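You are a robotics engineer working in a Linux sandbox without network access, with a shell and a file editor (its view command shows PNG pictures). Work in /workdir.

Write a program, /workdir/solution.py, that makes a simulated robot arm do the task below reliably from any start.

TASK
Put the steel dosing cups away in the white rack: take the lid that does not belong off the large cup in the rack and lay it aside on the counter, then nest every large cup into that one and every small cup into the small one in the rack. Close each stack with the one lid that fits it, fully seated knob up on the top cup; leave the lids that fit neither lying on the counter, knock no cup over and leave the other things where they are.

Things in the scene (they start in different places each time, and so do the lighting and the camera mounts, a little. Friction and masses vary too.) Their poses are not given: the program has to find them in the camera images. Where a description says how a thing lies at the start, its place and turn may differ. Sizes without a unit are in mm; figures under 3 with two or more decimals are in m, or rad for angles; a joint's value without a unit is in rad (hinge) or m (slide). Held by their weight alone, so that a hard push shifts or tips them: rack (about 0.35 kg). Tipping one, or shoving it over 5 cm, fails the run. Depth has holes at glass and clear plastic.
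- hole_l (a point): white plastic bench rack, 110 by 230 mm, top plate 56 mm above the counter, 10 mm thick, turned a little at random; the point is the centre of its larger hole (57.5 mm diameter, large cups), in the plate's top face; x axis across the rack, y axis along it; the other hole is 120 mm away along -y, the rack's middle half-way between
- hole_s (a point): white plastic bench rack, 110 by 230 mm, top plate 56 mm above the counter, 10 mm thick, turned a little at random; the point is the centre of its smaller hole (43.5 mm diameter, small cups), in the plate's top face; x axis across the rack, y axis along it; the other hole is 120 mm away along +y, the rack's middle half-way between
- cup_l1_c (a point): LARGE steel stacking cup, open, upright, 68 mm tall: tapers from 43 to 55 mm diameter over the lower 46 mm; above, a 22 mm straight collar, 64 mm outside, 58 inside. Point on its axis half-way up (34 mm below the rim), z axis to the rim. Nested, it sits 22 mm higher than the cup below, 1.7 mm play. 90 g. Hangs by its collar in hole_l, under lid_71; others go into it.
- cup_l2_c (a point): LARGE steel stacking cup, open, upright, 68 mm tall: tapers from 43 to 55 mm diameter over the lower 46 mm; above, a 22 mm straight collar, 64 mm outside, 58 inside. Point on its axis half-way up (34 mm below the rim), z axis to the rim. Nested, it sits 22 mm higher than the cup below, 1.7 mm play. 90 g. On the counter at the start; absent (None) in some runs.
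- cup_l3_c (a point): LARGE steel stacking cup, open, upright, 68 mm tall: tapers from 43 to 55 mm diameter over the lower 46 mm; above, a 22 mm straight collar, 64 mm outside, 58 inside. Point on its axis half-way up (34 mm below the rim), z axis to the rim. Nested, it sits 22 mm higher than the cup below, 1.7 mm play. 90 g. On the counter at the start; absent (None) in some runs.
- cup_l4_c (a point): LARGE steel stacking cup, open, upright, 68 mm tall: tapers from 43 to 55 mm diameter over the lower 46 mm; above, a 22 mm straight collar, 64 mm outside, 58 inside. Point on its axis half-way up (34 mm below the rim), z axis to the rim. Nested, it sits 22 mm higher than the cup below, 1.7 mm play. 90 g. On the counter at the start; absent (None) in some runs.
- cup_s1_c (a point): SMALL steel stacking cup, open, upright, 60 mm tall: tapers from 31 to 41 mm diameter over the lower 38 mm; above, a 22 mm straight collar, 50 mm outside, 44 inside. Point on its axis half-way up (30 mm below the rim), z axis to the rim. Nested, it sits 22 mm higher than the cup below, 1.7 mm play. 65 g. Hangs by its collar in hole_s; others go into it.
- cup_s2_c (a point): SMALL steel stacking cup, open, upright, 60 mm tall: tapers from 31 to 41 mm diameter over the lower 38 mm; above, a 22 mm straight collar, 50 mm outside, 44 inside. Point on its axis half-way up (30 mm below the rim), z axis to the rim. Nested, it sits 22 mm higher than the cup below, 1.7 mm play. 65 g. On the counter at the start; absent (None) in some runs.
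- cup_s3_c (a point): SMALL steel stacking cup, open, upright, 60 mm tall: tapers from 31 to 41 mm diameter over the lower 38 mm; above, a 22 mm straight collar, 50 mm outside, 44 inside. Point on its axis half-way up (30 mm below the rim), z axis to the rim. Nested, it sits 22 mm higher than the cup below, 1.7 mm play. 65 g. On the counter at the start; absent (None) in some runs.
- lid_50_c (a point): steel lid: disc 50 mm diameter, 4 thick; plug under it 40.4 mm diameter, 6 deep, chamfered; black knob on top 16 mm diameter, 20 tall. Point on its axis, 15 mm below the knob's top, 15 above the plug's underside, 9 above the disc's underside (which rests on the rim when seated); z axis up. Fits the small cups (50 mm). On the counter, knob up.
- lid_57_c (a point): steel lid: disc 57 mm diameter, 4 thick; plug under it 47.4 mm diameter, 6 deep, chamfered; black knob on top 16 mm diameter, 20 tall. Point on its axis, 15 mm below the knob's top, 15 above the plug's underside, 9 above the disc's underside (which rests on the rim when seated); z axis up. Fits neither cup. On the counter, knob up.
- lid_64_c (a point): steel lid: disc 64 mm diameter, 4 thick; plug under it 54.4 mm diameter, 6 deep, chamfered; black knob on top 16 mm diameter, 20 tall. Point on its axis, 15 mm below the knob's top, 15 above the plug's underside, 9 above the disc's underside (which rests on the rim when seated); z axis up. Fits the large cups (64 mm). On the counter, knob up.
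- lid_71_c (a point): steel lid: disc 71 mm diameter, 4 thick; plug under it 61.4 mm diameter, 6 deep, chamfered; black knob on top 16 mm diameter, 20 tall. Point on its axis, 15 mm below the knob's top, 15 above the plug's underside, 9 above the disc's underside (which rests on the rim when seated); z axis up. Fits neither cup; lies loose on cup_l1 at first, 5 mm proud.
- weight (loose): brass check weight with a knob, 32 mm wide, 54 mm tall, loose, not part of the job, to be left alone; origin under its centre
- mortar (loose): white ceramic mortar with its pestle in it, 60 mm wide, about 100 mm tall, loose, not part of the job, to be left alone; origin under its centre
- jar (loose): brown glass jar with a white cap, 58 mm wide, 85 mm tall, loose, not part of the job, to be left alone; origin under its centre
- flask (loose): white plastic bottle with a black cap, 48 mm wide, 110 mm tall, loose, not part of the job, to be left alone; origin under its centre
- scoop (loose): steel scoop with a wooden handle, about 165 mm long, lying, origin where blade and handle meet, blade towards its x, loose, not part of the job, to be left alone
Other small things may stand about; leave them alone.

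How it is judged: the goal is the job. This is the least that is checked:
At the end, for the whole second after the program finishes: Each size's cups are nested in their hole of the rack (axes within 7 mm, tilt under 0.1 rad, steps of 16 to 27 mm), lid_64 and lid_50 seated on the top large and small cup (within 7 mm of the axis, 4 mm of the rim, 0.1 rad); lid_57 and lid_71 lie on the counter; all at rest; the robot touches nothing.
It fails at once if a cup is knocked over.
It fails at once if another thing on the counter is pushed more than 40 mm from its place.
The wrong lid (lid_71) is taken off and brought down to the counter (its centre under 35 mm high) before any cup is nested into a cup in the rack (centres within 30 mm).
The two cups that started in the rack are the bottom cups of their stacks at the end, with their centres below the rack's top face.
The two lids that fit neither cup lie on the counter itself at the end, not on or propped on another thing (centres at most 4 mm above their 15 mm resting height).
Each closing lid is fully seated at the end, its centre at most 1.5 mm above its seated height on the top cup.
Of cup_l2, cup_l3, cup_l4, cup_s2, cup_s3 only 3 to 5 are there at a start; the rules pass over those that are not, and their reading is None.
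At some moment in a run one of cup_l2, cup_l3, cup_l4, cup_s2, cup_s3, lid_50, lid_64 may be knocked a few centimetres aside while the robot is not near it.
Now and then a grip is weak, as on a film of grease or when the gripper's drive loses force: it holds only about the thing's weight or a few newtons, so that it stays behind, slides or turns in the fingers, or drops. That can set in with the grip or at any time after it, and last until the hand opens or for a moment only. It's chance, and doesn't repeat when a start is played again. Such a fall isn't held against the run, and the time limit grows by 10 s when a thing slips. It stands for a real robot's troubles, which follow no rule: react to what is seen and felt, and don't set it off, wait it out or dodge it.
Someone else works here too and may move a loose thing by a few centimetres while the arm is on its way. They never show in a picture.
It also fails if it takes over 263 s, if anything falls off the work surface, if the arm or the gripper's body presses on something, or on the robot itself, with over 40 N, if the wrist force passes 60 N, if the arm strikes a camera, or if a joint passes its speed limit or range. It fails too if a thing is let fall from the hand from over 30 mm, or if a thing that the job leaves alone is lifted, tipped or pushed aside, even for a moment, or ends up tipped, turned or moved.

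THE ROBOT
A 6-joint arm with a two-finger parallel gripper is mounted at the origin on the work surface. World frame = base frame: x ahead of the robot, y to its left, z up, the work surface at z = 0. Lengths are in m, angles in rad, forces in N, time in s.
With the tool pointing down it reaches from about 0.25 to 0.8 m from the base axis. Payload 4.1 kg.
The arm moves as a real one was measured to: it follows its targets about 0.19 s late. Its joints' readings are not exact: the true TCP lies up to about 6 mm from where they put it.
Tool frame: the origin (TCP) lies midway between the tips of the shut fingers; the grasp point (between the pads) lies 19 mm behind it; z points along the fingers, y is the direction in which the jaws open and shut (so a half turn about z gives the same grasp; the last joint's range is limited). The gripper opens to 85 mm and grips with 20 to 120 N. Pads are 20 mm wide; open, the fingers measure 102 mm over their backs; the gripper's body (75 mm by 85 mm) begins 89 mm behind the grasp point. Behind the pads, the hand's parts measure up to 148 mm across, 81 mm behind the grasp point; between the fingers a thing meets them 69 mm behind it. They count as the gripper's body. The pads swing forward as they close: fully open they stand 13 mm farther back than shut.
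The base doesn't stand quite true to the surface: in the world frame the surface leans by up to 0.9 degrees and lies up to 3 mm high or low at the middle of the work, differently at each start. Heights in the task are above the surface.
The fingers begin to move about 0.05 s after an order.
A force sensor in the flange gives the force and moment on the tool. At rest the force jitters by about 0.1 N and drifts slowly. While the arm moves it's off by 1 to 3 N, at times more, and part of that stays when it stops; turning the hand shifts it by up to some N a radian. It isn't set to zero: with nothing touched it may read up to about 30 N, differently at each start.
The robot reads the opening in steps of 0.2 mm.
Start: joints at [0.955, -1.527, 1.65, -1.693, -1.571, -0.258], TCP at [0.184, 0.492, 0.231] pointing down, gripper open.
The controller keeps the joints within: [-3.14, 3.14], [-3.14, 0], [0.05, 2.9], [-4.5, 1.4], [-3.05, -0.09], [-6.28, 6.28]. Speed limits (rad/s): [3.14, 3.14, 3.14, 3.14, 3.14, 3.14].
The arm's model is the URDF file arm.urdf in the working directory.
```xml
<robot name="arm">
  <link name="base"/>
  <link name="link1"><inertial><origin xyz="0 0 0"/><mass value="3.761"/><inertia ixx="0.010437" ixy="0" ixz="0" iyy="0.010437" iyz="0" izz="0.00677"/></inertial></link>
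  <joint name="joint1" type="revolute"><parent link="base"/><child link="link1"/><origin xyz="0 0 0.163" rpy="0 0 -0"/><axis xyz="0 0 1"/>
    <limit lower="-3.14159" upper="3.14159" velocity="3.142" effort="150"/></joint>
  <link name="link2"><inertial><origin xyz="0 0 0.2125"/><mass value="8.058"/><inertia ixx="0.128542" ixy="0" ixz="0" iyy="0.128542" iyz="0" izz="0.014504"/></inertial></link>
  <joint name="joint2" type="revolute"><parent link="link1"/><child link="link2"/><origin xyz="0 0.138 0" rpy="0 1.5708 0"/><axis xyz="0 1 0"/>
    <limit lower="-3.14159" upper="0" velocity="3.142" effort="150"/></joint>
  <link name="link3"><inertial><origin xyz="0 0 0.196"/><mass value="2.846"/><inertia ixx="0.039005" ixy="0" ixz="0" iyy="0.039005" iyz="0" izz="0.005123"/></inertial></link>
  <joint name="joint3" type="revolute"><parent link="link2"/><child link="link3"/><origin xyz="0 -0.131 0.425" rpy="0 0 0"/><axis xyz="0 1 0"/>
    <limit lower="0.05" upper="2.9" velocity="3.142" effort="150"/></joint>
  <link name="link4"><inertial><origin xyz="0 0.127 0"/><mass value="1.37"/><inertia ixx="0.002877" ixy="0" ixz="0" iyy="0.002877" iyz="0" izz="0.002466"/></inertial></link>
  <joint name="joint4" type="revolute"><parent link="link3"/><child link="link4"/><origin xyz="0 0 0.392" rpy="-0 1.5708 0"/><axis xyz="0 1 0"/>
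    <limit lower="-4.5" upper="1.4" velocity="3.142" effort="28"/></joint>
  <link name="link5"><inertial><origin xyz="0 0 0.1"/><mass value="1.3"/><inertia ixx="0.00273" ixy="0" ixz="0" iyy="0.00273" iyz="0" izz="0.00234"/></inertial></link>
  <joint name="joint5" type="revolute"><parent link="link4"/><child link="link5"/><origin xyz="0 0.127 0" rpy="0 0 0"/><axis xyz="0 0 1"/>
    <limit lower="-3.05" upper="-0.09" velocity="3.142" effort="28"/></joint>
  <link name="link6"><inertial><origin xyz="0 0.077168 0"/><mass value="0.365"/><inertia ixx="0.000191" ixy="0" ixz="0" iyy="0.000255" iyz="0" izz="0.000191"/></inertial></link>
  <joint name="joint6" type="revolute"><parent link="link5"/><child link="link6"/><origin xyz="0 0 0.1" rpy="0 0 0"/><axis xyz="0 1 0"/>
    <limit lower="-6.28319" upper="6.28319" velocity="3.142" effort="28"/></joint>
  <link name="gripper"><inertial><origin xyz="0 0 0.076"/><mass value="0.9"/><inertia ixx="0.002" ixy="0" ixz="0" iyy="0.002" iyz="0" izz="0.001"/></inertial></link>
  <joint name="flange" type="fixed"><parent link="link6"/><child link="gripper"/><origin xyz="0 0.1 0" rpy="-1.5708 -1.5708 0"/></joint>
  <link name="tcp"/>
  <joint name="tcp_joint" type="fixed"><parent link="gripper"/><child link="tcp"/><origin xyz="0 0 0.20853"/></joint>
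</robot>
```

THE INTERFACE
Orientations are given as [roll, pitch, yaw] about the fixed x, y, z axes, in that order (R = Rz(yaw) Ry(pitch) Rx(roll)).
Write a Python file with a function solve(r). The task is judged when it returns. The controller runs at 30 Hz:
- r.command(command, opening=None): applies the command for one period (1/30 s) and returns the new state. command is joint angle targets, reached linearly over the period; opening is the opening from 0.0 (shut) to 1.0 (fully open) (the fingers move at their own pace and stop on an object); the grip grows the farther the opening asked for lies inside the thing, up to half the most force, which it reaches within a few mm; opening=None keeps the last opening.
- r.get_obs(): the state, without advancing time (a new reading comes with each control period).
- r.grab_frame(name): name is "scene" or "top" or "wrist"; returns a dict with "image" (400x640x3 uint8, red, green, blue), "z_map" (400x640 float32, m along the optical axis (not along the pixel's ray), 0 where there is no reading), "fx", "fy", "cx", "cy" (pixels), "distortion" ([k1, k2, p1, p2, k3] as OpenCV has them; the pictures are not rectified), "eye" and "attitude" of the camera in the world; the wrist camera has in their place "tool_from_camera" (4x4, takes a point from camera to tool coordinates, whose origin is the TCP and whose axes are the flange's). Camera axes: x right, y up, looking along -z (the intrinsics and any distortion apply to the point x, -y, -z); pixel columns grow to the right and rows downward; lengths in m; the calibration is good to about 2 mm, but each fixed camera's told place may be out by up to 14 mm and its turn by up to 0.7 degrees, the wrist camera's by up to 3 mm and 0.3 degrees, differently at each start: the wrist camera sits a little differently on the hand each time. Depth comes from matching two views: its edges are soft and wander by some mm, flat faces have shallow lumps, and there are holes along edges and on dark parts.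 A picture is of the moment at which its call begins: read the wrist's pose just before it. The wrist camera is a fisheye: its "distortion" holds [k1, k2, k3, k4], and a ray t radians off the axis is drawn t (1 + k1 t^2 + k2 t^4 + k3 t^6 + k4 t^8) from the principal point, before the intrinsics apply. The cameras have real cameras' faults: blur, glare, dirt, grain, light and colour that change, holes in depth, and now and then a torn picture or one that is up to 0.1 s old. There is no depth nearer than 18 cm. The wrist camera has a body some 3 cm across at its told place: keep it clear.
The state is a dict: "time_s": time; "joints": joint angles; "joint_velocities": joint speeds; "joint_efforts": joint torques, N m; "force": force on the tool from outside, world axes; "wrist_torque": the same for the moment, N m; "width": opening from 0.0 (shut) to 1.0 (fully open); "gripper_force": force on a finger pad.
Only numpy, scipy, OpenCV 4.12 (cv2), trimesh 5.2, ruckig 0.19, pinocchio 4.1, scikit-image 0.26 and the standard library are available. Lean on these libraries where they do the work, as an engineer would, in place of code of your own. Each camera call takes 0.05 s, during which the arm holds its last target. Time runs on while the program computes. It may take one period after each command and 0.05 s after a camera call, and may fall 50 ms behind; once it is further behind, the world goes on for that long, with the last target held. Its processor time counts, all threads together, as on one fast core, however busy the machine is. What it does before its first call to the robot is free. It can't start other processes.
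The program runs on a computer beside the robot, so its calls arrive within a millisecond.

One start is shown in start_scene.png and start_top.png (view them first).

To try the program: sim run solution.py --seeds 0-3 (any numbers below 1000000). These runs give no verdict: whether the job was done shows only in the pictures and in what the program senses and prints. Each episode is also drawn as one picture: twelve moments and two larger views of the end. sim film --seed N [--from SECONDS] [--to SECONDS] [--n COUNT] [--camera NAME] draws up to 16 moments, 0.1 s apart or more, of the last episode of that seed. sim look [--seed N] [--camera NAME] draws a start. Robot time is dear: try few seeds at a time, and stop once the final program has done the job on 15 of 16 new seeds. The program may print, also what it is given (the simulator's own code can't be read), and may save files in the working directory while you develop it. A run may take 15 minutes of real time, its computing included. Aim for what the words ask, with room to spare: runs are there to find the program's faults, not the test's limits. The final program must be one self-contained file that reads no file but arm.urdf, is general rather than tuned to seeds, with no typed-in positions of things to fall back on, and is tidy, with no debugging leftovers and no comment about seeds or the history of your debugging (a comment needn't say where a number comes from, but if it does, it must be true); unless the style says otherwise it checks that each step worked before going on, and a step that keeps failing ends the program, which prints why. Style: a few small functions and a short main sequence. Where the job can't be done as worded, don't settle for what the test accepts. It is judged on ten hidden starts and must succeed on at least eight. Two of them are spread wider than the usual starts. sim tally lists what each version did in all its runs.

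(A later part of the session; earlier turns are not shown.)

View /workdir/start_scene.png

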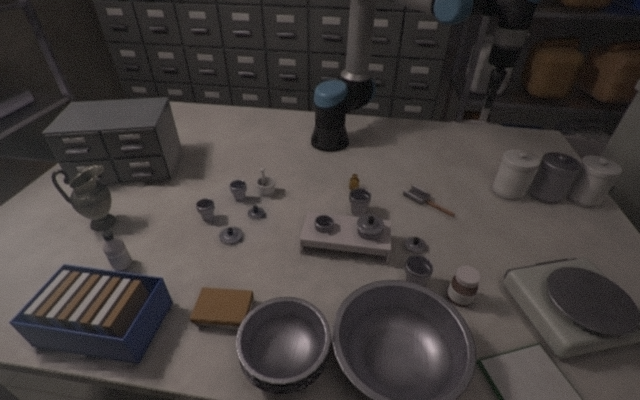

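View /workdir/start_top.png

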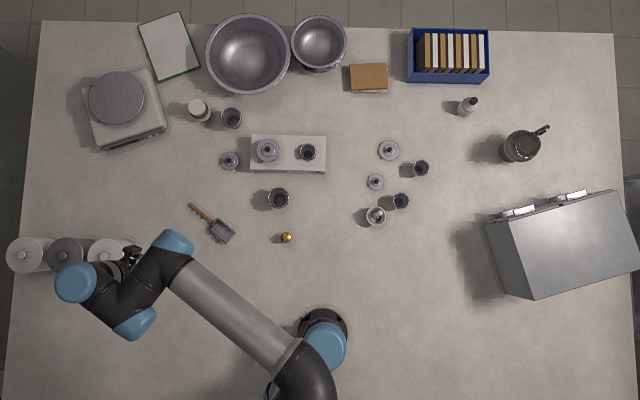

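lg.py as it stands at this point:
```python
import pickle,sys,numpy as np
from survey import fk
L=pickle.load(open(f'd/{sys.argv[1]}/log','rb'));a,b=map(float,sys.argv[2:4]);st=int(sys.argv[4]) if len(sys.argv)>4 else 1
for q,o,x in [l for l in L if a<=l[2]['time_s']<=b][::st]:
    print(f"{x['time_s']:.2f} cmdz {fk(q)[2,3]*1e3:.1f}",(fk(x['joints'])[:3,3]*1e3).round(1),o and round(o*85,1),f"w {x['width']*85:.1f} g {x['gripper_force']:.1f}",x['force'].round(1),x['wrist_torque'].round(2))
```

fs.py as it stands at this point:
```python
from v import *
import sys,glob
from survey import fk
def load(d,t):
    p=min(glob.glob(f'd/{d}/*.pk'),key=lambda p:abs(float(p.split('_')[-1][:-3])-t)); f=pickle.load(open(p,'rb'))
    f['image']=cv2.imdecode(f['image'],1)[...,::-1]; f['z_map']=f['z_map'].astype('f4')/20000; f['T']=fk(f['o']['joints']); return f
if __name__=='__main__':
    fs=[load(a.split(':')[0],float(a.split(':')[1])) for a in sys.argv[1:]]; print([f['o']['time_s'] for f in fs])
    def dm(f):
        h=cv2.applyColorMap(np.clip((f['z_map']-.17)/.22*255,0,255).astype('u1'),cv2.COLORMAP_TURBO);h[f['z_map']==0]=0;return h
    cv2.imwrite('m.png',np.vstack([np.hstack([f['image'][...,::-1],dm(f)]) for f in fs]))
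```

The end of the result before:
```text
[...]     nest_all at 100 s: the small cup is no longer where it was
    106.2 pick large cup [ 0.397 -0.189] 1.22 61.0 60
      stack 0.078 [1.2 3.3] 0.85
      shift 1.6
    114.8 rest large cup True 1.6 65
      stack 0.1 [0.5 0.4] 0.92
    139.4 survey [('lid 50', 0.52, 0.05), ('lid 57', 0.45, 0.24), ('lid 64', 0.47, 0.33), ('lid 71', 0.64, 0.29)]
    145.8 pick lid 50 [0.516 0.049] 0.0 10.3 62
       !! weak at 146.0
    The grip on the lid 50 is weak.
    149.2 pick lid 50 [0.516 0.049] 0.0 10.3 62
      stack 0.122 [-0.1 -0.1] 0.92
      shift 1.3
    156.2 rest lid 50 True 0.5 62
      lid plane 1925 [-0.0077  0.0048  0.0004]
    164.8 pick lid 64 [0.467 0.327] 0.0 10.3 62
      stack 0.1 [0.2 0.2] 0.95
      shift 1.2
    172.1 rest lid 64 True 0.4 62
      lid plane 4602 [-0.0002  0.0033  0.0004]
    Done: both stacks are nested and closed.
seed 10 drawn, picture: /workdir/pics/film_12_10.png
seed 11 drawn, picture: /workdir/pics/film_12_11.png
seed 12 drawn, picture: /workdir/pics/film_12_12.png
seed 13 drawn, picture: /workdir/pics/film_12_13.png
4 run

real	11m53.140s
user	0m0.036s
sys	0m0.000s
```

```bash
cd /workdir; cat > ends.py <<'E'
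import cv2,sys,numpy as np
I=[cv2.imread(p)[675:] for p in sys.argv[1:]]
cv2.imwrite('m.png',np.vstack(I))
E
python3 ends.py pics/film_12_1?.png; python3 lg.py r219249 49.5 51 2; cat > t2.py <<'E'
from fs import *
from scipy.spatial import cKDTree
from scipy.optimize import least_squares
import pinocchio as pin,time
f=pickle.load(open('d/sv1.pk','rb'))[0];P=cloud(f)[f['z_map']>0]
for n,c in dict(cab=(.25,-.6),pitcher=(.57,-.6),can=(.24,.7),scale=(.68,.63),box=(.88,-.4)).items():
    print(n,np.percentile(P[np.linalg.norm(P[:,:2]-c,axis=1)<.07,2],[50,90,97]).round(3))
def tp(f):
    f=dict(f,T=np.eye(4));d=np.where(f['z_map']>0,f['z_map'],np.nan);return cloud(f)[np.hypot(*np.gradient(d))<.012*d]
def fit(ref,now):
    tree=cKDTree(now[np.linalg.norm(now,axis=1)<.08])
    return least_squares(lambda m: tree.query((ref+[0,0,.012])@pin.exp3(np.array([0,m[0],0])).T+[0,0,m[1]-.012])[0],[0,0],x_scale=[.1,.003],diff_step=None,loss='soft_l1',f_scale=.001).x
for a,b,R,tip in((48.5,51.5,.025,.039),(64.9,68,.025,.039),(79.6,83.5,.032,.044),(118.7,122,.025,.014),(134.6,138,.032,.014)):
    A,B=tp(load('r219249',a)),tp(load('r219249',b)); A=A[(np.linalg.norm(A[:,:2],axis=1)<R-.001)&(A[:,2]<tip+.003)][::15]
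    t=time.time();o=[]
    for th,dz in((0,0),(.1,0),(-.1,.005),(0,.012),(.25,.008),(-.3,0)):
        o.append(fit(A,(B+[0,0,.012])@pin.exp3(np.array([0,th,0.])).T+[0,0,dz-.012]).round(4).tolist())
    print(len(A),o,round(time.time()-t,2))
E
python3 t2.py
```

View /workdir/m.png

```text
49.52 cmdz 109.4 [501.7 134.2  73.6] None w 46.2 g 61.6 [-9.5  5.6 -6.8] [-0.04  0.01  0.08]
49.58 cmdz 124.5 [501.7 134.3  86.1] None w 46.2 g 61.6 [-9.7  5.6 -5.7] [-0.04  0.02  0.09]
49.65 cmdz 136.8 [501.8 134.4 100.2] None w 46.2 g 61.6 [-9.2  6.1 -6.8] [-0.04  0.01  0.1 ]
49.72 cmdz 144.8 [501.8 134.4 114.2] None w 46.0 g 56.2 [-9.4  6.4 -5.3] [-0.04  0.04  0.1 ]
49.78 cmdz 148.5 [501.7 134.5 126.7] None w 49.2 g 7.3 [-9.   5.9 -5.8] [-0.05  0.04  0.09]
49.85 cmdz 149.1 [501.5 134.6 136.1] None w 45.2 g 69.3 [-8.7  5.9 -5.4] [-0.05  0.04  0.1 ]
49.92 cmdz 149.1 [501.3 134.6 142.3] None w 45.2 g 69.0 [-8.4  6.5 -5.1] [-0.05  0.03  0.11]
49.98 cmdz 149.1 [501.  134.6 145.6] None w 45.2 g 69.0 [-8.9  6.  -5.8] [-0.04  0.03  0.1 ]
50.05 cmdz 149.1 [500.9 134.6 147.4] None w 45.2 g 69.0 [-8.7  6.5 -6. ] [-0.04  0.05  0.11]
50.12 cmdz 149.1 [500.8 134.3 148.2] None w 45.2 g 69.0 [-8.3  7.  -6.5] [-0.01  0.03  0.08]
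50.18 cmdz 149.2 [500.8 132.9 148.7] None w 45.2 g 69.0 [-8.7  7.4 -6.3] [0.05 0.03 0.09]
50.25 cmdz 149.2 [500.9 129.2 148.9] None w 45.2 g 69.0 [-7.7  6.7 -6.2] [0.09 0.04 0.08]
50.32 cmdz 149.3 [501.2 122.3 149. ] None w 45.2 g 69.0 [-8.2  6.6 -4.9] [0.12 0.03 0.09]
50.38 cmdz 149.4 [501.7 111.6 149.1] None w 45.2 g 69.0 [-8.5  7.5 -5.1] [0.13 0.04 0.1 ]
50.45 cmdz 149.5 [502.6  96.8 149.2] None w 45.2 g 69.0 [-8.3  6.9 -6.1] [0.12 0.04 0.1 ]
50.52 cmdz 149.6 [503.6  78.3 149.3] None w 45.2 g 69.0 [-7.2  7.4 -3.9] [0.09 0.04 0.08]
50.58 cmdz 149.7 [504.9  56.4 149.5] None w 45.2 g 69.0 [-7.8  7.  -5.2] [0.06 0.02 0.09]
50.65 cmdz 149.8 [506.1  32.3 149.5] None w 45.2 g 69.0 [-9.4  7.2 -5.7] [0.01 0.05 0.08]
50.72 cmdz 149.9 [507.4   6.8 149.6] None w 45.2 g 69.0 [-7.6  5.5 -5.3] [-0.03  0.01  0.1 ]
50.78 cmdz 150.0 [508.5 -18.7 149.7] None w 45.2 g 69.0 [-8.8  6.6 -5.6] [-0.1   0.02  0.12]
50.85 cmdz 150.1 [509.5 -43.1 149.8] None w 45.2 g 69.0 [-9.2  5.4 -6.5] [-0.16  0.01  0.08]
50.92 cmdz 150.1 [510.2 -65.3 149.9] None w 45.2 g 69.0 [-9.3  5.  -6.4] [-0.18  0.02  0.1 ]
50.98 cmdz 150.2 [510.8 -84.4 150. ] None w 45.2 g 69.0 [-8.3  4.2 -4.8] [-0.2   0.01  0.08]
cab [0.195 0.2   0.202]
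pitcher [0.046 0.124 0.138]
can [0.122 0.148 0.161]
scale [0.082 0.088 0.091]
box [0.076 0.083 0.086]
433 [[-0.2387, -0.0063], [-0.1472, -0.0054], [-0.2715, 0.0029], [-0.2393, 0.0057], [-0.0283, 0.0022], [-0.4215, 0.0001]] 0.37
425 [[-0.2598, -0.0069], [-0.1768, -0.0069], [-0.3297, -0.0015], [-0.2602, 0.0051], [-0.0666, 0.0009], [-0.4171, -0.0024]] 0.33
691 [[-0.0572, -0.0004], [0.0369, -0.0006], [-0.1607, 0.0044], [-0.0621, 0.0114], [0.1868, 0.0074], [-0.3544, -0.0004]] 0.42
326 [[-0.0027, -0.001], [0.0948, -0.0009], [-0.0984, 0.004], [-0.0026, 0.011], [0.2452, 0.0072], [-0.2948, -0.0011]] 0.13
552 [[0.0209, -0.0003], [0.123, -0.0002], [-0.0783, 0.0047], [0.0209, 0.0117], [0.2736, 0.0078], [-0.2764, -0.0004]] 0.26
```

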